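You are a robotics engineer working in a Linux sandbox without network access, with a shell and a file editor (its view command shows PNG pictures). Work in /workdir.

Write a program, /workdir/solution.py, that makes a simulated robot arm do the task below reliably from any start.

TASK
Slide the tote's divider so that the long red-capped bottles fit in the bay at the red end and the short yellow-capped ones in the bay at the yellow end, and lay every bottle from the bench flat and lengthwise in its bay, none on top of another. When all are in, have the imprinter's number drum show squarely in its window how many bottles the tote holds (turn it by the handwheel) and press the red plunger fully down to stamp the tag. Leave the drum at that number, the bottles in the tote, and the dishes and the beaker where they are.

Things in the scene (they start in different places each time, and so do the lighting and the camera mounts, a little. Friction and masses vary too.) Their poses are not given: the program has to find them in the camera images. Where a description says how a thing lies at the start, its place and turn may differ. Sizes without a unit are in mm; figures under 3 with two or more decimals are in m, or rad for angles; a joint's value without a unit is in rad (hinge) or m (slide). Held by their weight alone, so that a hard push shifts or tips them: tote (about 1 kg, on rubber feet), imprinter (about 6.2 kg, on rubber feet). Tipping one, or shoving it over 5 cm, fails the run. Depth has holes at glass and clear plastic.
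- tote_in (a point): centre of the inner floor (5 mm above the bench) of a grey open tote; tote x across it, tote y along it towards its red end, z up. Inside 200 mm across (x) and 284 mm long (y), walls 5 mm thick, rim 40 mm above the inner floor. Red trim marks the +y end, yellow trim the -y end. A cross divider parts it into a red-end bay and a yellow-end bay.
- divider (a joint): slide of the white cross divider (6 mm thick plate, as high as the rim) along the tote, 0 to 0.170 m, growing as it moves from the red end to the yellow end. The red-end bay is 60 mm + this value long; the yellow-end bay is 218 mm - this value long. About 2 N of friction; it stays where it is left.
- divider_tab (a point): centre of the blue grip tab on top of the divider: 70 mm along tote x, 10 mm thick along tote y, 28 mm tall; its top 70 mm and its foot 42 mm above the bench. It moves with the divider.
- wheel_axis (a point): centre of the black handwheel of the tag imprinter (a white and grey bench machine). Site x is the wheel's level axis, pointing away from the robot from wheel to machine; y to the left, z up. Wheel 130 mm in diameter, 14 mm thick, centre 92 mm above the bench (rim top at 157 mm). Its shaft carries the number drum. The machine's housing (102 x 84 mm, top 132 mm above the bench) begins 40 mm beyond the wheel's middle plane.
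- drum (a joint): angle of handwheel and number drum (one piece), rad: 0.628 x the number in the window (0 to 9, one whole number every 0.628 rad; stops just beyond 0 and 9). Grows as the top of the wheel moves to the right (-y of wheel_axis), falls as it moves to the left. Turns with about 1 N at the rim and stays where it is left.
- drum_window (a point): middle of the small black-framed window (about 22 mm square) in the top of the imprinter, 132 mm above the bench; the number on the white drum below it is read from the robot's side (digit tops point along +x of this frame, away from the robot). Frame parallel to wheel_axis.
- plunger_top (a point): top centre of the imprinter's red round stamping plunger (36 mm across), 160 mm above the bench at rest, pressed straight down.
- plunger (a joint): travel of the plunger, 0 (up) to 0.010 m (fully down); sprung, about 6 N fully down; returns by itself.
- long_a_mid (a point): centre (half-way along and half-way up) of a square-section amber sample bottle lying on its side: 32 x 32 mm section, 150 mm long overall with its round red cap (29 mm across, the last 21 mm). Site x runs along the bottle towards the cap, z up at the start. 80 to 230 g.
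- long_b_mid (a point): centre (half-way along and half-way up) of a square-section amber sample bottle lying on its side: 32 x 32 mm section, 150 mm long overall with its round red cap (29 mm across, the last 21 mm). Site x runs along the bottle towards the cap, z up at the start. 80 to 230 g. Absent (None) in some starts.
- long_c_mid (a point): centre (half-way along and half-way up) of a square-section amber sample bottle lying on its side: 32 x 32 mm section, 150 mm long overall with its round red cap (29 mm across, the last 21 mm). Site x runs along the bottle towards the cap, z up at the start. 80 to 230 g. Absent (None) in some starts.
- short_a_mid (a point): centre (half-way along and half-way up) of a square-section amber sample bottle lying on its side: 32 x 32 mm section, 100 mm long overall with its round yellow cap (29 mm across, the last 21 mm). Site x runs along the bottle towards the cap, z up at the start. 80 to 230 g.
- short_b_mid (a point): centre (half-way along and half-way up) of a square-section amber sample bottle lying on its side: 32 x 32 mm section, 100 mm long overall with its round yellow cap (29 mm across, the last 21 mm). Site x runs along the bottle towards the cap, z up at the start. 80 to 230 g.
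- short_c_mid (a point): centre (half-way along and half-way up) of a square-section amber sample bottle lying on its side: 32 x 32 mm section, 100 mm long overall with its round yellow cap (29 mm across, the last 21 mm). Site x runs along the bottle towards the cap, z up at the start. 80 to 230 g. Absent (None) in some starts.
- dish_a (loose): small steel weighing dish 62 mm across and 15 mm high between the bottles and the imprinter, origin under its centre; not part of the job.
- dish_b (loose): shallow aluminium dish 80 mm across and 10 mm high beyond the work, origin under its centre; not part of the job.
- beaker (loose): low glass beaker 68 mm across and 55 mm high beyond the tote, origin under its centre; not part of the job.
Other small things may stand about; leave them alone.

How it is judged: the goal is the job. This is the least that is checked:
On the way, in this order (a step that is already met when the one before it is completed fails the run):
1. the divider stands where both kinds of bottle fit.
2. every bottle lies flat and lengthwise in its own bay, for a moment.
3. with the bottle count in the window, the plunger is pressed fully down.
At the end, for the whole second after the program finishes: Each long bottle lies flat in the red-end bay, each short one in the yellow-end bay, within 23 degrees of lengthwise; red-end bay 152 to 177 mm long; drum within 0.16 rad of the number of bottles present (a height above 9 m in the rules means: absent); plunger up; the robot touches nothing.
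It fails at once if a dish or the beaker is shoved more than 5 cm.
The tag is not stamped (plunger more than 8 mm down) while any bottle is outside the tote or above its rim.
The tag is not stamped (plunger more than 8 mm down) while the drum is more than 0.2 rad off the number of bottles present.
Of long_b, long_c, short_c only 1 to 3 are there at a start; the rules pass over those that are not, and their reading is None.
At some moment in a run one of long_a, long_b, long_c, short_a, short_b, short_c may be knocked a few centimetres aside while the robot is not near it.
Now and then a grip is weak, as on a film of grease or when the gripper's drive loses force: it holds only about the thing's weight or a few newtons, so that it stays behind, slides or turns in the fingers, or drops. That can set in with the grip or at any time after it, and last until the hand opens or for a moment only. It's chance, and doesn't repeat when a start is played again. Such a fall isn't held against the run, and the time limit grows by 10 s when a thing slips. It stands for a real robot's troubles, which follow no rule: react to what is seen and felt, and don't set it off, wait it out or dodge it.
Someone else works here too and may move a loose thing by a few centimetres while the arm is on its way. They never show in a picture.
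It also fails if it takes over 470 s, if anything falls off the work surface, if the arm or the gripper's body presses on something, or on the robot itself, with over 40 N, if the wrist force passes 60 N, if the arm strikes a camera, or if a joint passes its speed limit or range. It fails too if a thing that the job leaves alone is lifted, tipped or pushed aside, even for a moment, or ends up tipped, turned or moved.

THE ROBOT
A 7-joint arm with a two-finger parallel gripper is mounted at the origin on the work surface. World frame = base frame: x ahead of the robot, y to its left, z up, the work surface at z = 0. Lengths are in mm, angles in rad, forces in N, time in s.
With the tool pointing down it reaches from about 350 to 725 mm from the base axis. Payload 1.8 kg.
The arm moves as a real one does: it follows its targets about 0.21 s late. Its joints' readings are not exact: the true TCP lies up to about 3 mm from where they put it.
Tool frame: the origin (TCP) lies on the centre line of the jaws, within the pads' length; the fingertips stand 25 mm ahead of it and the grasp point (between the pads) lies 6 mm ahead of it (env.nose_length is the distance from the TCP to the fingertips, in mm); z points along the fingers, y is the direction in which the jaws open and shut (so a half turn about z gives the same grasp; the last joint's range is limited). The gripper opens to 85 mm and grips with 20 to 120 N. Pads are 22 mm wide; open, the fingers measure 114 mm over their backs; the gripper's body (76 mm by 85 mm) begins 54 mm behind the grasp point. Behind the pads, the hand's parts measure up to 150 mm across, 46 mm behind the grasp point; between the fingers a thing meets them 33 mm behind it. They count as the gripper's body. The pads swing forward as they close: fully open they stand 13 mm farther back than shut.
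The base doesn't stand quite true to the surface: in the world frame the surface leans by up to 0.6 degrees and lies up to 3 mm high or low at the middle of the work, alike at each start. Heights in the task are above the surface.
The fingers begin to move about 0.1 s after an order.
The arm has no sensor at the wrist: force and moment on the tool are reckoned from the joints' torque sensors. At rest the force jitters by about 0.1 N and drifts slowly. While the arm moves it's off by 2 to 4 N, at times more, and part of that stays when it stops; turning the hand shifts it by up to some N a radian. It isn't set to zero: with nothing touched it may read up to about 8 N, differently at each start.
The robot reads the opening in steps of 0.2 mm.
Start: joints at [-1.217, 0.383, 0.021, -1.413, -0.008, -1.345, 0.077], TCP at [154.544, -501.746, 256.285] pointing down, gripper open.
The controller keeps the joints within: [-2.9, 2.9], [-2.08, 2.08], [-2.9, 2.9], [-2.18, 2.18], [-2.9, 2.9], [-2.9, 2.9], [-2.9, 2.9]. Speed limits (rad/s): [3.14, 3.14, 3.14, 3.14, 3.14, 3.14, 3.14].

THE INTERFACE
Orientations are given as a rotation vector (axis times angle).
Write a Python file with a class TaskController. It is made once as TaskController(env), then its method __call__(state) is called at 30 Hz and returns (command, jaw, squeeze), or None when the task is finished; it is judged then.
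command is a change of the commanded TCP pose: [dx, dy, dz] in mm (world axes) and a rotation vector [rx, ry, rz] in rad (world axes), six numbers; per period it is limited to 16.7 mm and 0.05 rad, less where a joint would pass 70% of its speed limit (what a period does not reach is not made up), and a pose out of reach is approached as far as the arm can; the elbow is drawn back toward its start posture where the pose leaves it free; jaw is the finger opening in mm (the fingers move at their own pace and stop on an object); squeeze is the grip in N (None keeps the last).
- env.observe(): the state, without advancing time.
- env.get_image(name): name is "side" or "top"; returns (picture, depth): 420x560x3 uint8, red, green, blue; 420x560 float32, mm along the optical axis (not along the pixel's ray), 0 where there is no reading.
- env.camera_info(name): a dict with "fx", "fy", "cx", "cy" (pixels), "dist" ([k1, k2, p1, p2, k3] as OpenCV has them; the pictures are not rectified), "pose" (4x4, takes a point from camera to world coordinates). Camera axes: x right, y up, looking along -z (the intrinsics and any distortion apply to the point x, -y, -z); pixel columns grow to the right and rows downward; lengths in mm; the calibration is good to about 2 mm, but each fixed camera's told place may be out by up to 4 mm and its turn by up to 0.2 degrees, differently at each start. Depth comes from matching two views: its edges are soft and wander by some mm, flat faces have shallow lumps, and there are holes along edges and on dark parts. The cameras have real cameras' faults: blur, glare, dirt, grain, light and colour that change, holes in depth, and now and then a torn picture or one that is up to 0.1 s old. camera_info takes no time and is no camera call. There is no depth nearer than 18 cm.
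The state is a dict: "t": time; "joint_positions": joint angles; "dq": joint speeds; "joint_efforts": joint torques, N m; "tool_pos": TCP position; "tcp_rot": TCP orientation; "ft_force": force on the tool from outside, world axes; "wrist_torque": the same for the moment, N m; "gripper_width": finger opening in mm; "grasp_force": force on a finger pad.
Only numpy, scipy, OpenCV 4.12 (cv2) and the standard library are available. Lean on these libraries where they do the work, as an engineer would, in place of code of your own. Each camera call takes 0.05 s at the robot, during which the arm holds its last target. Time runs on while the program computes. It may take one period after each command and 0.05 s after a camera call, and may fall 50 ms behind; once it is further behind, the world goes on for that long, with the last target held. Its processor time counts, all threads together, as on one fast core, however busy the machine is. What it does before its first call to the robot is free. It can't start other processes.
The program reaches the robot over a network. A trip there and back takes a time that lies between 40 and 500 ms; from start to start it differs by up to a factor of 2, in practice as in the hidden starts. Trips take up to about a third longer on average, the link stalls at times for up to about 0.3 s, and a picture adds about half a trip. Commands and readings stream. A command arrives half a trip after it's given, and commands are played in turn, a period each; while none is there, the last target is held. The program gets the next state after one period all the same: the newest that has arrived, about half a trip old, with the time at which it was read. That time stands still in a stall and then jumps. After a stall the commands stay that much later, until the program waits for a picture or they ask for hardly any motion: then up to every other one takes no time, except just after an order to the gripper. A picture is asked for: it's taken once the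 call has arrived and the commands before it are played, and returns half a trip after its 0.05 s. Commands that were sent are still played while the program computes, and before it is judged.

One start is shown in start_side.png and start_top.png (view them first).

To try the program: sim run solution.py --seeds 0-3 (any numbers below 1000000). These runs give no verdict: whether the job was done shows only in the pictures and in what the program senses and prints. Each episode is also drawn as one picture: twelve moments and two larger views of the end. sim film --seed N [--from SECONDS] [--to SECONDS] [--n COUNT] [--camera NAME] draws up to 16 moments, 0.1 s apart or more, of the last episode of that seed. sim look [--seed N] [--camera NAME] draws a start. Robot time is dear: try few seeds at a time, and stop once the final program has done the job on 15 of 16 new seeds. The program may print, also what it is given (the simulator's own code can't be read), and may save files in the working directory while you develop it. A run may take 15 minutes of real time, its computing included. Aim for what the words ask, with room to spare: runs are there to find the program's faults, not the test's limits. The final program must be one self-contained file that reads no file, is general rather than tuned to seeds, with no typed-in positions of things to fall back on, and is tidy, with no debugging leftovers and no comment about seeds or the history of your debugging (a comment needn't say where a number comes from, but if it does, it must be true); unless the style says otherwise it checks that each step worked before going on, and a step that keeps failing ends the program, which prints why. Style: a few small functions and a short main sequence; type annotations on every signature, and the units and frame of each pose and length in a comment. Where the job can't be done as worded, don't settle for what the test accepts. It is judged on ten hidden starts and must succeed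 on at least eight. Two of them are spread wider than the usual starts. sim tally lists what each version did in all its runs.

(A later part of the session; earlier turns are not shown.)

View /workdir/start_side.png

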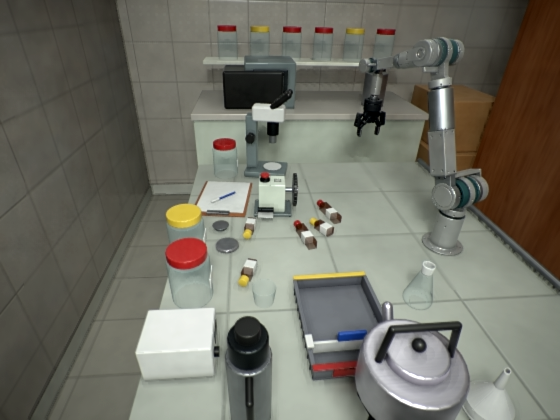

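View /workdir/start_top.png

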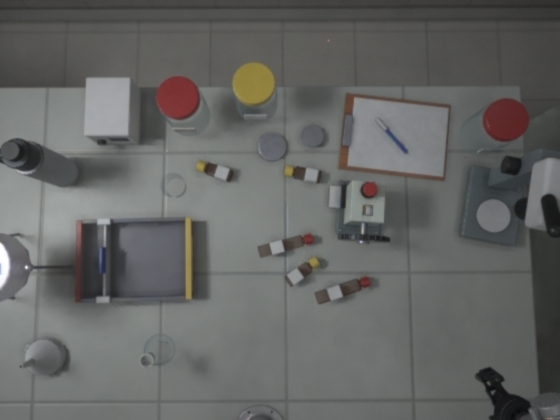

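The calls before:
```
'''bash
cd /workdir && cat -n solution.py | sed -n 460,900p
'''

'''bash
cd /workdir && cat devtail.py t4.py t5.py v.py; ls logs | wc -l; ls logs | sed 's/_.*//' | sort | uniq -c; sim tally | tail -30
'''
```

```text
   460	        self.jaw, self.squeeze = 0.0, squeeze
   461	        yield from self.wait(2.0, lambda: self.state["grasp_force"] > squeeze / 2 or self.state["gripper_width"] < 2)
   462	        yield from self.wait(0.15)
   463	        return self.state["gripper_width"]
   464	
   465	    def holds(self, width: float) -> bool:
   466	        """Whether a thing of this width (mm) is firmly between the fingers."""
   467	        return abs(self.state["gripper_width"] - width) < 5 and self.state["grasp_force"] > self.squeeze / 2
   468	
   469	    def release(self, opening: float) -> Steps:
   470	        """Open the fingers to a width in mm."""
   471	        self.jaw = opening
   472	        yield from self.wait(2.0, lambda: self.state["gripper_width"] > opening - 2)
   473	
   474	
   475	# ---------------------------------------------------------------- choosing grasps
   476	
   477	
   478	def is_stowed(bottle: Bottle, tote: Array, divider: float) -> bool:
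   479	    """Whether a bottle lies flat and lengthwise in its bay; divider is y in the tote frame, mm."""
   480	    x, y = to_local(tote, bottle.pose)
   481	    return bool(abs(x) < TOTE_HALF[0] - 10 and abs(y - bay_middle(bottle.colour, divider)) < 18
   482	                and abs(wrap(bottle.pose[2] - tote[2] - np.pi / 2, np.pi)) < 0.3 and is_flat(bottle, FLOOR_HEIGHT))
   483	
   484	
   485	def is_flat(bottle: Bottle, base: float) -> bool:
   486	    """Whether a bottle lies level on a surface at the height base, mm."""
   487	    return bottle.top < base + BOTTLE_WIDTH + 7 and abs(bottle.pitch) < 0.25
   488	
   489	
   490	def bay_middle(colour: str, divider: float) -> float:
   491	    """y (tote frame, mm) of the middle of a colour's bay."""
   492	    return (divider + (TOTE_HALF[1] + 3) * (1 if colour == "red" else -1)) / 2
   493	
   494	
   495	def free_lane(bottle: Bottle, bottles: list[Bottle], tote: Array, divider: float) -> Array | None:
   496	    """A place (tote xy, mm) in the bottle's bay with room for it and the fingers."""
   497	    y = bay_middle(bottle.colour, divider)
   498	    others = to_local(tote, np.vstack([b.outline() for b in bottles if b is not bottle] + [np.zeros((0, 2))]))
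   499	    beside = others[abs(others[:, 1] - y) < LENGTH[bottle.colour] / 2, 0]
   500	    lanes = sorted(LANES, key=lambda x: abs(np.linalg.norm(to_world(tote, (x, y))) - 550))
   501	    return next((np.array([x, y]) for x in lanes if np.all(abs(beside - x) > 46)), None)
   502	
   503	
   504	def obstacles(view: View, bottle: Bottle) -> Array:
   505	    """World x, y and height above the grasping fingertips (mm) of what stands around a bottle."""
   506	    x, y = np.moveaxis(abs(to_local(bottle.pose, view.xy)), 2, 0)
   507	    height = cv2.medianBlur((view.maps["height"] + 35 * view.maps["glass"]).astype(np.float32), 3)
   508	    over_tips = height - (max(bottle.top, BOTTLE_WIDTH) - 21)
   509	    near = (x < 290) & (y < 130) & ((x > LENGTH[bottle.colour] / 2 + 7) | (y > 23)) & (over_tips > 1)
   510	    return np.c_[view.xy[near], over_tips[near]]
   511	
   512	
   513	def room(around: Array, pose: Array, boxes: list[tuple[float, float, float]]) -> float:
   514	    """Least gap (mm, up to 8) from obstacles to boxes at a pose, each (half x, half y, underside over the tips)."""
   515	    local = abs(to_local(pose, around))
   516	    return min(np.max(local[around[:, 2] > under] - half, 1).min(initial=8) for *half, under in boxes)
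   517	
   518	
   519	def hand_boxes(opening: float) -> list[tuple[float, float, float]]:
   520	    """Fingers, links, knuckles and body of the gripper at an opening (mm), as boxes for room()."""
   521	    return [(11, opening / 2 + 14.5, 0), (20, opening / 2 + 33, 38), (20, 52 + 0.28 * opening, 55), (44, 44, 70)]
   522	
   523	
   524	@dataclass
   525	class Grasp:
   526	    offset: float  # along the bottle from its middle, mm
   527	    aside: float  # to the left of its axis, mm
   528	    opening: float  # mm
   529	    room: float  # around the hand, mm
   530	
   531	
   532	def best_grasp(around: Array, bottle: Bottle) -> Grasp:
   533	    """A wide, centred grasp near the bottle's centre of mass, as far as the obstacles allow."""
   534	    end, grasps = LENGTH[bottle.colour] / 2, []
   535	    around = around[np.linalg.norm(around[:, :2] - bottle.pose[:2], axis=1) < 150]
   536	    for x, (y, opening) in product(np.arange(12 - end, end - 34, 5), ((0, 60), (0, 52), (0, 44), (8, 54), (-8, 54))):
   537	        pose = np.r_[to_world(bottle.pose, (x, y)), bottle.pose[2]]
   538	        grasps.append(Grasp(x, y, opening, room(around, pose, hand_boxes(opening))))
   539	    return max(grasps, key=lambda g: g.room + 3 * min(g.room - 3, 0) + 0.3 * g.opening
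   540	               - 0.25 * abs(g.offset + 8) - abs(g.aside))
   541	
   542	
   543	def best_push(around: Array, bottle: Bottle) -> tuple[Array, Array] | None:
   544	    """Start and end (world xy, mm) of a push on one end of a hemmed-in bottle that frees it for a grasp."""
   545	    half, pushes = LENGTH[bottle.colour] / 2, []
   546	    for sign, distance, veer, aside in product((-1, 1), (40, 70, 110, 160), (0, -0.3, 0.3), (0, -6, 6)):
   547	        start = np.array([-sign * (half + 19), aside])
   548	        path = to_world(bottle.pose, np.linspace(start, start + (sign * (distance + 11), veer * distance), 4))
   549	        sideways = np.clip(veer * distance, -30, 30)  # of the pushed end; the other end keeps to its line
   550	        turn = -sign * sideways / (2 * half)
   551	        after = np.r_[to_world(bottle.pose, (sign * distance, sideways / 2)), bottle.pose[2] + turn]
   552	        ahead = np.r_[to_world(bottle.pose, (sign * (half + distance / 2 + 8), 0)), bottle.pose[2]]
   553	        free = min(room(around, ahead, [(distance / 2, 13, 0)]),
   554	                   *(room(around, np.r_[xy, bottle.pose[2]], hand_boxes(0)) for xy in path))
   555	        if free > -3 and all(370 < np.linalg.norm(xy) < 760 for xy in path):
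   556	            gain = best_grasp(around, replace(bottle, pose=after)).room
   557	            merit = gain + min(free, 4) - 0.03 * distance - 5 * abs(veer) - 0.1 * abs(aside)
   558	            pushes.append((merit, path[0], path[-1]))
   559	    return max(pushes, key=lambda push: push[0])[1:] if pushes else None
   560	
   561	
   562	def side_strip(info: dict, picture: Array, points: Array) -> Array:
   563	    """How warm the colours in a side picture are at world points (mm)."""
   564	    seen = ((points - info["pose"][:3, 3]) @ info["pose"][:3, :3]) * (1, -1, -1)
   565	    lens = np.array([[info["fx"], 0, info["cx"]], [0, info["fy"], info["cy"]], [0, 0, 1]])
   566	    col, row = cv2.projectPoints(seen, np.zeros(3), np.zeros(3), lens, np.asarray(info["dist"]))[0][:, 0].T
   567	    rgb = cv2.GaussianBlur(picture.astype(np.float32), (0, 0), 1)
   568	    return ndimage.map_coordinates((rgb[..., 0] - rgb[..., 2]) / (rgb.sum(2) + 30), [row, col], order=1)
   569	
   570	
   571	# ---------------------------------------------------------------- the job
   572	
   573	
   574	class Job:
   575	    """The steps of the job, and what has been seen of the bench."""
   576	
   577	    view: View  # the latest one
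   578	    tote: Array  # pose of its middle
   579	    imprinter: Array  # pose of its wheel's middle
   580	    divider: float  # y in the tote frame, mm
   581	    bottles: list[Bottle]
   582	
   583	    def __init__(self, env: Any) -> None:
   584	        self.env, self.arm = env, Arm(env.observe())
   585	        self.count = 0  # of the bottles
   586	        self.offset = np.zeros(3)  # world axes, mm, from where the camera sees a point to where the arm finds it
   587	        self.side_picture: Array | None = None  # taken with the latest view
   588	        self.missed: list[Array] = []  # poses of the bottles at which a grasp went wrong
   589	
   590	    def photograph(self, bench: Array | None) -> View:
   591	        """A fresh view; several frames outvote torn pictures and chance holes."""
   592	        return View(self.env.camera_info("top"), [self.env.get_image("top") for _ in range(3)], bench)
   593	
   594	    def survey(self) -> None:
   595	        """Find everything for the first time."""
   596	        view = self.view = self.photograph(None)
   597	        self.tote = locate(view, TOTE, view.spots("blue", 8, 35, 90), [(0, y) for y in range(-90, 86, 7)], "tote")
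   598	        self.imprinter = locate(view, IMPRINTER, view.spots("red", 3, 135, 180), [(PLUNGER_X, 0)], "imprinter")
   599	        self.divider = find_divider(view, self.tote)
   600	        self.bottles = find_bottles(view)
   601	        self.count = len(self.bottles)
   602	
   603	    def look(self, side: bool = False) -> Steps:
   604	        """Move out of the way and find everything afresh; side adds a side picture for has_moved()."""
   605	        yield from self.arm.rise_to(110)
   606	        yield from self.arm.glide(PARK)
   607	        self.side_picture = self.env.get_image("side")[0] if side else None
   608	        self.view = self.photograph(self.view.bench)
   609	        self.tote = refine(self.view, TOTE, self.tote)
   610	        self.divider = find_divider(self.view, self.tote)
   611	        self.bottles = find_bottles(self.view)
   612	        self.imprinter += 0.3 * (refine(self.view, IMPRINTER, self.imprinter) - self.imprinter)  # Depth edges wander.
   613	        yield STILL
   614	
   615	    def hand_at(self, xy: Array, height: float, yaw: float, near: float | None = None) -> Array:
   616	        """The hand pose with the fingertips over world xy at a height (mm) and tool x along yaw or against it.
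   617	
   618	        Of the two it takes the one nearer the yaw near, if given and within the last joint's range.
   619	        """
   620	        bearing = np.arctan2(xy[1], xy[0])
   621	        if near is None or abs(near + wrap(yaw - near, np.pi) - bearing) > 2.35:
   622	            near = bearing
   623	        tcp = np.r_[xy, self.view.bench_z(xy) + height + self.env.nose_length] + self.offset
   624	        return np.r_[tcp, near + wrap(yaw - near, np.pi), 0]
   625	
   626	    def learn_offset(self, direction: float, error: float, gain: float) -> None:
   627	        """Allow for a thing seen error (mm) along a world direction (rad) from where the hand left it."""
   628	        if abs(error) < 13:
   629	            self.offset[:2] -= gain * error * np.array([np.cos(direction), np.sin(direction)])
   630	
   631	    def touch_off(self) -> Steps:
   632	        """Feel for the tote's floor to tie the camera's heights to the arm's."""
   633	        floor = self.hand_at(to_world(self.tote, (0, bay_middle("yellow", self.divider))), FLOOR_HEIGHT, self.tote[2])
   634	        self.arm.jaw = 0.0
   635	        yield from self.arm.fly(floor + (0, 0, 12, 0, 0), floor[2] + 95)
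   636	        if not (yield from self.arm.lower(floor[2] - 14, limit=8, lead=3)):
   637	            raise Failure("the tote's floor is not where it was seen")
   638	        self.offset[2] = self.arm.state["tool_pos"][2] - floor[2]
   639	
   640	    def set_divider(self, tolerance: float) -> Steps:
   641	        """Straddle the tab and push it with one finger until the divider is within tolerance (mm) of its place."""
   642	        for attempt in range(5):
   643	            if abs(self.divider - DIVIDER_Y) < tolerance:
   644	                return
   645	            slack = 15 * np.sign(DIVIDER_Y - self.divider)  # mm from the tab's middle to the hand's while pushing
   646	            start, end, free = (self.hand_at(to_world(self.tote, (0, y)), TAB_HEIGHT - 19, self.tote[2])
   647	                                for y in (self.divider, DIVIDER_Y + slack, DIVIDER_Y))
   648	            end[3] = free[3] = start[3]
   649	            self.arm.jaw = 2 * abs(slack) + TAB_THICKNESS
   650	            yield from self.arm.fly(start + (0, 0, 22, 0, 0), start[2] + 40)
   651	            left_at = np.inf
   652	            if not (yield from self.arm.lower(start[2], limit=10)):
   653	                yield from self.arm.push_to(end)
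   654	                left_at = to_local(self.tote, self.arm.state["tool_pos"] - self.offset)[1] - slack
   655	                yield from self.arm.glide(free)
   656	            yield from self.look(side=True)
   657	            self.learn_offset(self.tote[2] + np.pi / 2, self.divider - left_at, 0.5 if attempt else 1)
   658	        raise Failure("the divider does not stay at its place")
   659	
   660	    def has_moved(self, bottle: Bottle) -> bool:
   661	        """Whether the side camera shows a change at the bottle's place since the latest view."""
   662	        if self.side_picture is None:
   663	            return False
   664	        end = LENGTH[bottle.colour] / 2 + 12
   665	        xy = to_world(bottle.pose, patch(-end, end, -24, 24, 0))
   666	        points, info = np.c_[xy, self.view.bench_z(xy) + bottle.top - 8], self.env.camera_info("side")
   667	        before = side_strip(info, self.side_picture, points)
   668	        return all(np.corrcoef(before, side_strip(info, self.env.get_image("side")[0], points))[0, 1] < 0.82
   669	                   for _ in range(2))
   670	
   671	    def base_under(self, bottle: Bottle) -> float:
   672	        """Height (mm) of the floor at a bottle's place: the tote's or the bench."""
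   673	        return FLOOR_HEIGHT * np.all(abs(to_local(self.tote, bottle.pose)) < TOTE_HALF)
   674	
   675	    def grasp_pose(self, bottle: Bottle, grasp: Grasp) -> Array:
   676	        """The hand pose for a grasp, tilted with the bottle if that is propped on something."""
   677	        base = self.base_under(bottle)
   678	        pitch = 0 if is_flat(bottle, base) else np.clip(bottle.pitch, -0.5, 0.5)
   679	        top = bottle.top + np.tan(pitch) * (grasp.offset - LABEL_X) if pitch else base + BOTTLE_WIDTH
   680	        xy = to_world(bottle.pose, (grasp.offset, grasp.aside))
   681	        hand = self.hand_at(xy, top - 22, bottle.pose[2], near=self.tote[2] + np.pi / 2)
   682	        hand[4] = pitch * np.cos(hand[3] - bottle.pose[2])
   683	        return hand
   684	
   685	    def pick(self, bottle: Bottle, grasp: Grasp, hand: Array) -> Steps:
   686	        """From above the hand pose, go down, grip a bottle and lift it; True if it comes along firmly."""
   687	        in_the_open = grasp.room > 6 and is_flat(bottle, 0) and not self.base_under(bottle)
   688	        yield from self.arm.reach(hand + (0, 0, 26 if in_the_open else 42, 0, 0))
   689	        blocked = yield from self.arm.lower(hand[2], limit=10)
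   690	        if blocked or abs((yield from self.arm.grip(30)) - BOTTLE_WIDTH) > 3:
   691	            self.missed.append(bottle.pose)
   692	            return False
   693	        yield from self.arm.reach(raised(hand, hand[2] + 80))
   694	        if self.arm.holds(BOTTLE_WIDTH):
   695	            return True
   696	        if self.arm.state["gripper_width"] > 10:  # Still in the fingers, but loosely: put it back.
   697	            yield from self.arm.set_down(hand[2] + 2)
   698	        return False
   699	
   700	    def place(self, bottle: Bottle, grasp: Grasp, lane: Array) -> Steps:
   701	        """Take the gripped bottle to lane (tote xy, mm); True if it stayed in the hand and went all the way down."""
   702	        along = grasp.offset * np.cos(self.arm.hand[3] - bottle.pose[2])  # mm along tool x
   703	        hand = self.hand_at(to_world(self.tote, lane), FLOOR_HEIGHT + 12, self.tote[2] + np.pi / 2, self.arm.hand[3])
   704	        hand[:2] += along * np.array([np.cos(hand[3]), np.sin(hand[3])])
   705	        yield from self.arm.fly(hand + (0, 0, 73, 0, 0), hand[2] + 73)  # The bottle passes over the tab.
   706	        if self.arm.state["gripper_width"] < BOTTLE_WIDTH - 8:
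   707	            return False
   708	        return (yield from self.arm.set_down(hand[2]))
   709	
   710	    def move_bottle(self, bottle: Bottle, grasp: Grasp, lane: Array) -> Steps:
   711	        """One try at laying a bottle at lane (tote xy, mm), and a look at the outcome."""
   712	        hand = self.grasp_pose(bottle, grasp)
   713	        self.arm.jaw = grasp.opening
   714	        yield from self.arm.glide(raised(hand, CRUISE_Z))
   715	        yield from self.arm.glide(raised(hand, hand[2] + 100))
   716	        moved = self.has_moved(bottle)
   717	        held = not moved and (yield from self.pick(bottle, grasp, hand))
   718	        laid = held and (yield from self.place(bottle, grasp, lane))
   719	        if self.arm.jaw == 0:
   720	            yield from self.arm.release(max(self.arm.state["gripper_width"], BOTTLE_WIDTH) + 11)
   721	        yield from self.arm.rise_to(110 if laid else CRUISE_Z)
   722	        yield from self.look(side=not moved)  # A bottle that the side camera cannot see must not block the job.
   723	        if laid and self.bottles:
   724	            error = min((to_local(self.tote, b.pose) - lane for b in self.bottles), key=np.linalg.norm)
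   725	            self.learn_offset(self.tote[2], error[0], 0.7)
   726	
   727	    def push_free(self, bottle: Bottle, push: tuple[Array, Array]) -> Steps:
   728	        """Push a hemmed-in bottle along with the closed fingers, from one world xy (mm) to another."""
   729	        start, end = (self.hand_at(xy, self.base_under(bottle) + 11, bottle.pose[2]) for xy in push)
   730	        end[3] = start[3]
   731	        self.arm.jaw = 0.0
   732	        yield from self.arm.fly(start + (0, 0, 42, 0, 0), CRUISE_Z)
   733	        if not (yield from self.arm.lower(start[2], limit=10)):
   734	            yield from self.arm.creep(np.linspace(start, end, int(np.linalg.norm(end - start)) + 2), limit=12, lead=15)
   735	            yield from self.arm.glide(self.arm.hand + 10 * (start - end) / np.linalg.norm(end - start))
   736	        yield from self.arm.rise_to(CRUISE_Z)
   737	        yield from self.look(side=True)
   738	
   739	    def plan_move(self, bottle: Bottle) -> tuple[float, Bottle, Grasp, Array | None]:
   740	        """How good a choice a bottle is for the next move, with its grasp and its lane."""
   741	        misses = sum(np.linalg.norm(pose[:2] - bottle.pose[:2]) < 6 for pose in self.missed)
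   742	        if misses > 3:
   743	            raise Failure(f"the fingers find no room beside a {bottle.colour}-capped bottle")
   744	        grasp = best_grasp(obstacles(self.view, bottle), bottle)
   745	        grasp.room -= 5 * misses
   746	        on_top = bottle.top > FLOOR_HEIGHT + BOTTLE_WIDTH + 9
   747	        along_tote = abs(np.sin(bottle.pose[2] - self.tote[2]))  # Such a one suffers least from an error in the offset.
   748	        merit = min(grasp.room, 6) + 10 * (grasp.room >= 0) + 10 * on_top + 4 * along_tote
   749	        return merit, bottle, grasp, free_lane(bottle, self.bottles, self.tote, self.divider)
   750	
   751	    def next_move(self, astray: list[Bottle]) -> tuple[Bottle, Grasp, Array] | None:
   752	        """The bottle to move next, its grasp and its lane; a stowed one if it takes up two lanes."""
   753	        off_lane = [b for b in self.bottles if min(abs(to_local(self.tote, b.pose)[0] - x) for x in LANES) > 7]
   754	        for bottles in (astray, off_lane):
   755	            if moves := [move for move in map(self.plan_move, bottles) if move[3] is not None]:
   756	                return max(moves, key=lambda move: move[0])[1:]
   757	        return None
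   758	
   759	    def stow_bottles(self) -> Steps:
   760	        """Move bottles until all are seen lying in their bays."""
   761	        for _ in range(18):
   762	            yield from self.set_divider(tolerance=4.5)
   763	            astray = [b for b in self.bottles if not is_stowed(b, self.tote, self.divider)]
   764	            if not astray and len(self.bottles) >= self.count:
   765	                self.count = len(self.bottles)
   766	                return
   767	            if not astray or not (move := self.next_move(astray)):
   768	                yield from self.look(side=True)
   769	                continue
   770	            bottle, grasp, lane = move
   771	            if grasp.room < 0 and (push := best_push(obstacles(self.view, bottle), bottle)):
   772	                yield from self.push_free(bottle, push)
   773	            else:
   774	                yield from self.move_bottle(bottle, grasp, lane)
   775	        raise Failure(f"could not get all {self.count} bottles into their bays")
   776	
   777	    def rim_path(self, turn: float) -> Array:
   778	        """Hand poses that hold the rim of the wheel and turn it by turn (rad, as the drum counts)."""
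   779	        wheel = self.imprinter
   780	        axis = self.hand_at(wheel[:2], AXIS_HEIGHT - self.env.nose_length, wheel[2] + np.pi / 2)
   781	        left = np.array([-np.sin(wheel[2]), np.cos(wheel[2])])
   782	        radius = 47 + self.env.nose_length
   783	        for least in (0, -0.15, -0.3):  # Lean left, over the cleared bench, as far as the arm can fold.
   784	            wrist = axis[:2] + left * (radius + WRIST_TO_TCP) * np.sin(least + abs(turn))
   785	            if np.linalg.norm(wrist) > 400:
   786	                break
   787	        leans = least + np.linspace(max(turn, 0), max(-turn, 0), int(abs(turn) / 0.01) + 2)
   788	        sense = left @ (np.cos(axis[3]), np.sin(axis[3]))
   789	        return axis + np.c_[np.outer(radius * np.sin(leans), left), radius * np.cos(leans), 0 * leans, -sense * leans]
   790	
   791	    def turn_wheel(self, turn: float) -> Steps:
   792	        """Pinch the top of the wheel and turn it by turn (rad); returns how far the hand turned, rad."""
   793	        path = self.rim_path(turn)
   794	        self.arm.jaw = 34.0
   795	        yield from self.arm.fly(backed_off(path[0], 23), CRUISE_Z + 15)
   796	        blocked = yield from self.arm.creep(np.linspace(self.arm.hand, path[0], 40), limit=10)
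   797	        if not blocked and abs((yield from self.arm.grip(20)) - WHEEL_THICKNESS) < 5:
   798	            axis = np.array([np.cos(self.imprinter[2]), np.sin(self.imprinter[2]), 0])
   799	            pull = axis * ((self.arm.state["tool_pos"] - path[0, :3]) @ axis)  # The pinch centres the hand.
   800	            self.offset += pull
   801	            force = np.array(self.arm.state["ft_force"])
   802	            yield from self.arm.creep(path + np.r_[pull, 0, 0], limit=25, lead=10)
   803	            inward = (self.arm.state["ft_force"] - force) @ self.arm.rotation.apply([0, 0, 1])
   804	            if abs(turn) > 0.3:  # The rim pulls or pushes on a hand whose arc lies to one side of its own.
   805	                self.learn_offset(self.imprinter[2] + np.pi / 2, -np.sign(turn) * inward / 6, 0.6)
   806	        turned = np.sign(turn) * abs(self.arm.hand[4] - path[0, 4])
   807	        yield from self.arm.release(34)
   808	        yield from self.arm.glide(backed_off(self.arm.hand, 55))
   809	        return turned
   810	
   811	    def set_drum(self) -> Steps:
   812	        """Turn the drum by at most one number at a time until the readings agree that it shows the count."""
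   813	        goal, cost = self.count * DIGIT, np.zeros(len(DRUM_ANGLES))
   814	        for _ in range(12):
   815	            reading, shift = Window(self.view, self.imprinter).read()
   816	            self.imprinter[:2] = to_world(self.imprinter, shift)
   817	            cost = cost + reading - (cost + reading).min()
   818	            angle, plausible = DRUM_ANGLES[cost.argmin()], DRUM_ANGLES[cost < 4]
   819	            if abs(angle - goal) < 0.07 and np.all(abs(plausible - goal) < 0.3):
   820	                return
   821	            aims = (round(angle / DIGIT) + np.array([-1, 0, 1])) * DIGIT
   822	            aim = min((a for a in aims if 0.07 < abs(a - angle) < 1.2 * DIGIT), key=lambda a: abs(a - goal))
   823	            cost = after_turn(cost, (yield from self.turn_wheel(aim - angle)))
   824	            yield from self.look()
   825	        raise Failure(f"could not make the drum show {self.count}")
   826	
   827	    def stamp(self) -> Steps:
   828	        """Press the plunger against its end stop with the closed fingers."""
   829	        for _ in range(3):
   830	            top = self.hand_at(to_world(self.imprinter, (PLUNGER_X, 0)), PLUNGER_HEIGHT, self.imprinter[2])
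   831	            self.arm.jaw = 0.0
   832	            yield from self.arm.fly(top + (0, 0, 7, 0, 0), CRUISE_Z + 15)
   833	            stopped = yield from self.arm.lower(top[2] - 20, limit=15, lead=3)
   834	            yield from self.arm.wait(0.4)
   835	            travel = top[2] - self.arm.state["tool_pos"][2]
   836	            yield from self.arm.rise_to(CRUISE_Z + 15)
   837	            yield from self.look()
   838	            if stopped and 5 < travel < 17:
   839	                return
   840	        raise Failure("the plunger does not go fully down")
   841	
   842	    def run(self) -> Steps:
   843	        """The main sequence."""
   844	        self.survey()
   845	        yield from self.arm.reach(PARK)
   846	        yield from self.touch_off()
   847	        yield from self.set_divider(tolerance=3)
   848	        self.count = max(self.count, len(self.bottles))
   849	        yield from self.stow_bottles()
   850	        yield from self.set_drum()
   851	        yield from self.stow_bottles()  # Nothing may be stamped while a bottle is out of place.
   852	        yield from self.stamp()
   853	        yield from self.stow_bottles()
   854	        yield from self.arm.reach(PARK)
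   855	        print(f"Done: {self.count} bottles stowed, tag stamped.")
   856	
   857	
   858	class TaskController:
   859	    """Plays the job's commands, one per period."""
   860	
   861	    def __init__(self, env: Any) -> None:
   862	        self.job = Job(env)
   863	        self.commands = self.job.run()
   864	
   865	    def __call__(self, state: dict) -> tuple[Array, float, float] | None:
   866	        self.job.arm.state = state
   867	        try:
   868	            return next(self.commands), self.job.arm.jaw, self.job.arm.squeeze
   869	        except StopIteration:
   870	            return None
   871	        except Failure as failure:
   872	            print(f"Stopped: {failure}.")
   873	            return None
```

```text


# ---- development logging
import pickle, os, functools
np.set_printoptions(precision=2, suppress=True, linewidth=200)
LOG = dict(views=[], trace=[], events=[]); J = []; RUN = int.from_bytes(os.urandom(4), 'big')
def _say(*a):
    t = J[0].arm.state['t'] if J else 0
    print('%6.1f' % t, *a); LOG['events'].append((t, a))
def _gen(cls, name, after):
    f = getattr(cls, name)
    def g(self, *a, **k):
        n = len(LOG['trace'])
        r = yield from f(self, *a, **k)
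        after(self, r, n, *a, **k); return r
    setattr(cls, name, g)
def _df(n):
    F = np.array([s['ft_force'] for _, s, _ in LOG['trace'][max(n-1,0):]]); d = F - F[0]
    return d[np.linalg.norm(d, axis=1).argmax()]
def _bs(j): return ' '.join('%s%s(%.0f,%.0f,%.2f|%.0f,%.2f)' % (b.colour[0], '*' * is_stowed(b, j.tote, j.divider), *(to_local(j.tote, b.pose) - (0, bay_middle(b.colour, j.divider))), wrap(b.pose[2] - j.tote[2] - np.pi / 2, np.pi), b.top, b.pitch) for b in j.bottles)
_gen(Job, 'look', lambda j, r, n, side=0: _say('look', j.tote.round(2), j.divider, j.offset.round(1), _bs(j)))
_gen(Job, 'touch_off', lambda j, r, n: _say('touch', j.offset))
_gen(Job, 'pick', lambda j, r, n, b, g, h: _say('pick', b.colour, b.pose, 'off %.0f,%.0f open %.0f room %.1f' % (g.offset, g.aside, g.opening, g.room), r, j.arm.state['gripper_width'], round(j.arm.state['grasp_force'],1)))
_gen(Job, 'place', lambda j, r, n, b, g, l: _say('place', l, r, j.arm.state['gripper_width'], round(j.arm.state['grasp_force'],1)))
_gen(Job, 'turn_wheel', lambda j, r, n, t: (_say('turn', j.imprinter, round(t,2), round(r,2), j.offset), LOG['views'].append(float(r))))
_gen(Job, 'stamp', lambda j, r, n: _say('stamped'))
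_gen(Arm, 'creep', lambda a, r, n, *x, **k: (r or np.linalg.norm(_df(n)) > 6) and _say('   creep', r, 'dF', _df(n), 'z', round(a.state['tool_pos'][2],1), 'lag %.1f' % a.lag()))
_gen(Job, 'push_free', lambda j, r, n, b, p: _say('PUSHED', p, b.colour, b.pose))
_hm = Job.has_moved; _cc = np.corrcoef
def _moved(j, b):
    cs = []
    def cc(*a): r = _cc(*a); cs.append(round(float(r[0,1]),2)); return r
    np.corrcoef = cc; r = _hm(j, b); np.corrcoef = _cc
    (r or not cs or cs[0] < .9) and _say('   MOVED' if r else '   still', cs); return r
Job.has_moved = _moved
_sy = Arm.sync
def _sync(a):
    if J: _say('   SYNC', a.hand, a.lag())
    _sy(a)
Arm.sync = _sync
_ph = Job.photograph
def _photo(j, bench):
    fr = []; env = j.env
    class E:
        camera_info = env.camera_info
        def get_image(s, n): fr.append(env.get_image(n)); return fr[-1]
    j.env = E(); j.env.camera_info = env.camera_info; v = _ph(j, bench); j.env = env
    fn = '/workdir/logs/v%d_%d.pkl' % (RUN, len(LOG['views'])); pickle.dump([(a, (d*8).astype(np.uint16)) for a, d in fr], open(fn, 'wb'))
    LOG['views'].append(dict(info=v.info, frames=fn, bench=v.bench)); return v
Job.photograph = _photo
_rd = Window.read
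def _read(w):
    c, s = _rd(w); o = [i for i in np.argsort(c) if c[i] <= c[max(i-3, 0):i+4].min()][:3]
    LOG['views'][-1]['imp'] = J[0].imprinter.copy()
    _say('read', DRUM_ANGLES[o] / DIGIT, c[o], s); return c, s
Window.read = _read
_TC = TaskController
class TaskController(_TC):
    def __call__(self, st):
        LOG['trace'].append((self.job.arm.hand.copy(), dict(st), self.job.arm.jaw))
        r = _TC.__call__(self, st)
        if not J: J.append(self.job); _say('start', self.job.tote, self.job.divider, self.job.imprinter, _bs(self.job)); self.id = '%d_%d' % tuple(self.job.tote[:2]); print('id', self.id)
        if r is None: pickle.dump(LOG, open('/workdir/logs/%s.pkl' % self.id, 'wb'))
        return r
from v import *; from solution import *; import time,glob,sys
np.set_printoptions(precision=2,suppress=True,linewidth=200)
def lv(v): return View(v['info'],[(a,d.astype(np.float32)/8) for a,d in pickle.load(open(v['frames'],'rb'))],v['bench'])
if __name__=='__main__':
  L=pickle.load(open('logs/415_269.pkl','rb')); V=lv(L['views'][4])
  for b in find_bottles(V):
    t=time.process_time(); a=obstacles(V,b); print(b.colour,b.pose,len(a),best_grasp(a,b)); 
    try: print(best_push(a,b),time.process_time()-t)
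    except Failure as e: print(e)
  for k in range(32):
    D=load(k);V=View(D['info']['top'],D['top'][:3]); I=locate(V,IMPRINTER,V.spots('red',3,135,180),[(PLUNGER_X,0)],'i')
    t=time.process_time(); c,s=Window(V,I).read(); t=time.process_time()-t;  o = [i for i in np.argsort(c) if c[i] <= c[max(i-3, 0):i+4].min()][:3]
    B=find_bottles(V)
    print(k,DRUM_ANGLES[o]/DIGIT,c[o],s,round(t,2),len(B),[(int(g.offset),g.opening,round(float(g.room))) for b in B for g in [best_grasp(obstacles(V,b),b)] if g.room<8 or g.opening<60 or g.offset!=-8])
from t4 import *
import os,collections
g=collections.defaultdict(list)
for f in glob.glob('logs/v*'): g[f.split('_')[0]].append(f)
run=max(g,key=lambda k:len(g[k])); info=load(10)['info']['top']
V=lv(dict(info=info,frames=run+'_4.pkl',bench=None)); T=refine(V,TOTE,np.array([540.46,328.6,-.15]))
def parts(V,b):
    sh=bottle_shape(b.colour,max(b.top-32,0)); return np.array([V.sample(n,b.pose,p).mean() for n,_,p in sh])
for s in V.spots('yellow',2.5,12,115):
    sh=bottle_shape('yellow',8); p=swing(V,sh,s,(39.5,0)); q=refine(V,sh,p)
    print(to_local(T,s),to_local(T,p),p[2],V.sample('glass',p,sh[1][2]).mean(),to_local(T,q),np.array([V.sample(n,q,pp).mean() for n,_,pp in sh]),fit_bottle(V,'yellow',s) is not None)
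m=V.maps; im=np.hstack([np.dstack([m['light']*100]*3),np.dstack([m['glass']*255,m['raised']*255,m['yellow']*300])]).clip(0,255).astype(np.uint8)
cv2.imwrite('m.png',cv2.resize(np.hstack([im[160:300,80:250],im[160:300,640:810]]),None,fx=4,fy=4,interpolation=cv2.INTER_NEAREST)); print(run)
import pickle,glob,cv2,numpy as np
def load(k): return pickle.load(open(glob.glob(f'/workdir/data/c{k}_*')[0],'rb'))
if __name__=='__main__':
    ims=[load(k)['top'][0][0] for k in range(12)]
    cv2.imwrite('m.png',np.vstack([np.hstack(ims[i:i+3]) for i in range(0,12,3)])[...,::-1])
    ims=[load(k)['side'][0][0] for k in range(12)]
    cv2.imwrite('m2.png',np.vstack([np.hstack(ims[i:i+3]) for i in range(0,12,3)])[...,::-1])
59
      1 393
      1 415
      1 477
      1 492
      1 496
      1 515
      1 563
      1 624
      1 634
      7 v1728602549
     10 v3097981396
     13 v3688616818
     20 v4096000540
versions 1-4: 33 runs
version 5, dev.py: 1 runs, on seeds 0; peak wrist force 14 N, highest fall 0 mm, largest shift of a thing to be left alone 0 mm
version 6, dev.py: 3 runs, on seeds 1-3; peak wrist force 24 N, highest fall 2 mm, largest shift of a thing to be left alone 0 mm
version 7, dev.py: 4 runs, on seeds 2-5; peak wrist force 21 N, highest fall 0 mm, largest shift of a thing to be left alone 0 mm
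version 8, dev.py: 4 runs, on seeds 5-8; peak wrist force 22 N, highest fall 0 mm, largest shift of a thing to be left alone 0 mm
version 9, f1.py: 1 runs, on seeds 7; peak wrist force 31 N, highest fall 9 mm, largest shift of a thing to be left alone 0 mm
version 10, f2.py: 1 runs, on seeds 5; peak wrist force 16 N, highest fall 21 mm, largest shift of a thing to be left alone 0 mm
version 11, f3.py: 1 runs, on seeds 4; peak wrist force 16 N, highest fall 40 mm, largest shift of a thing to be left alone 0 mm
version 12, f4.py: 1 runs, on seeds 3; peak wrist force 32 N, highest fall 59 mm, largest shift of a thing to be left alone 0 mm
version 13, f2.py: 1 runs, on seeds 7; peak wrist force 16 N, highest fall 36 mm, largest shift of a thing to be left alone 0 mm
version 14, f1.py: 1 runs, on seeds 9; peak wrist force 21 N, highest fall 0 mm, largest shift of a thing to be left alone 0 mm
version 15, f3.py: 1 runs, on seeds 4; peak wrist force 13 N, highest fall 55 mm, largest shift of a thing to be left alone 0 mm
version 16, dev.py: 1 runs, on seeds 10; peak wrist force 23 N, highest fall 1 mm, largest shift of a thing to be left alone 0 mm
The program as it stands hasn't run.
```

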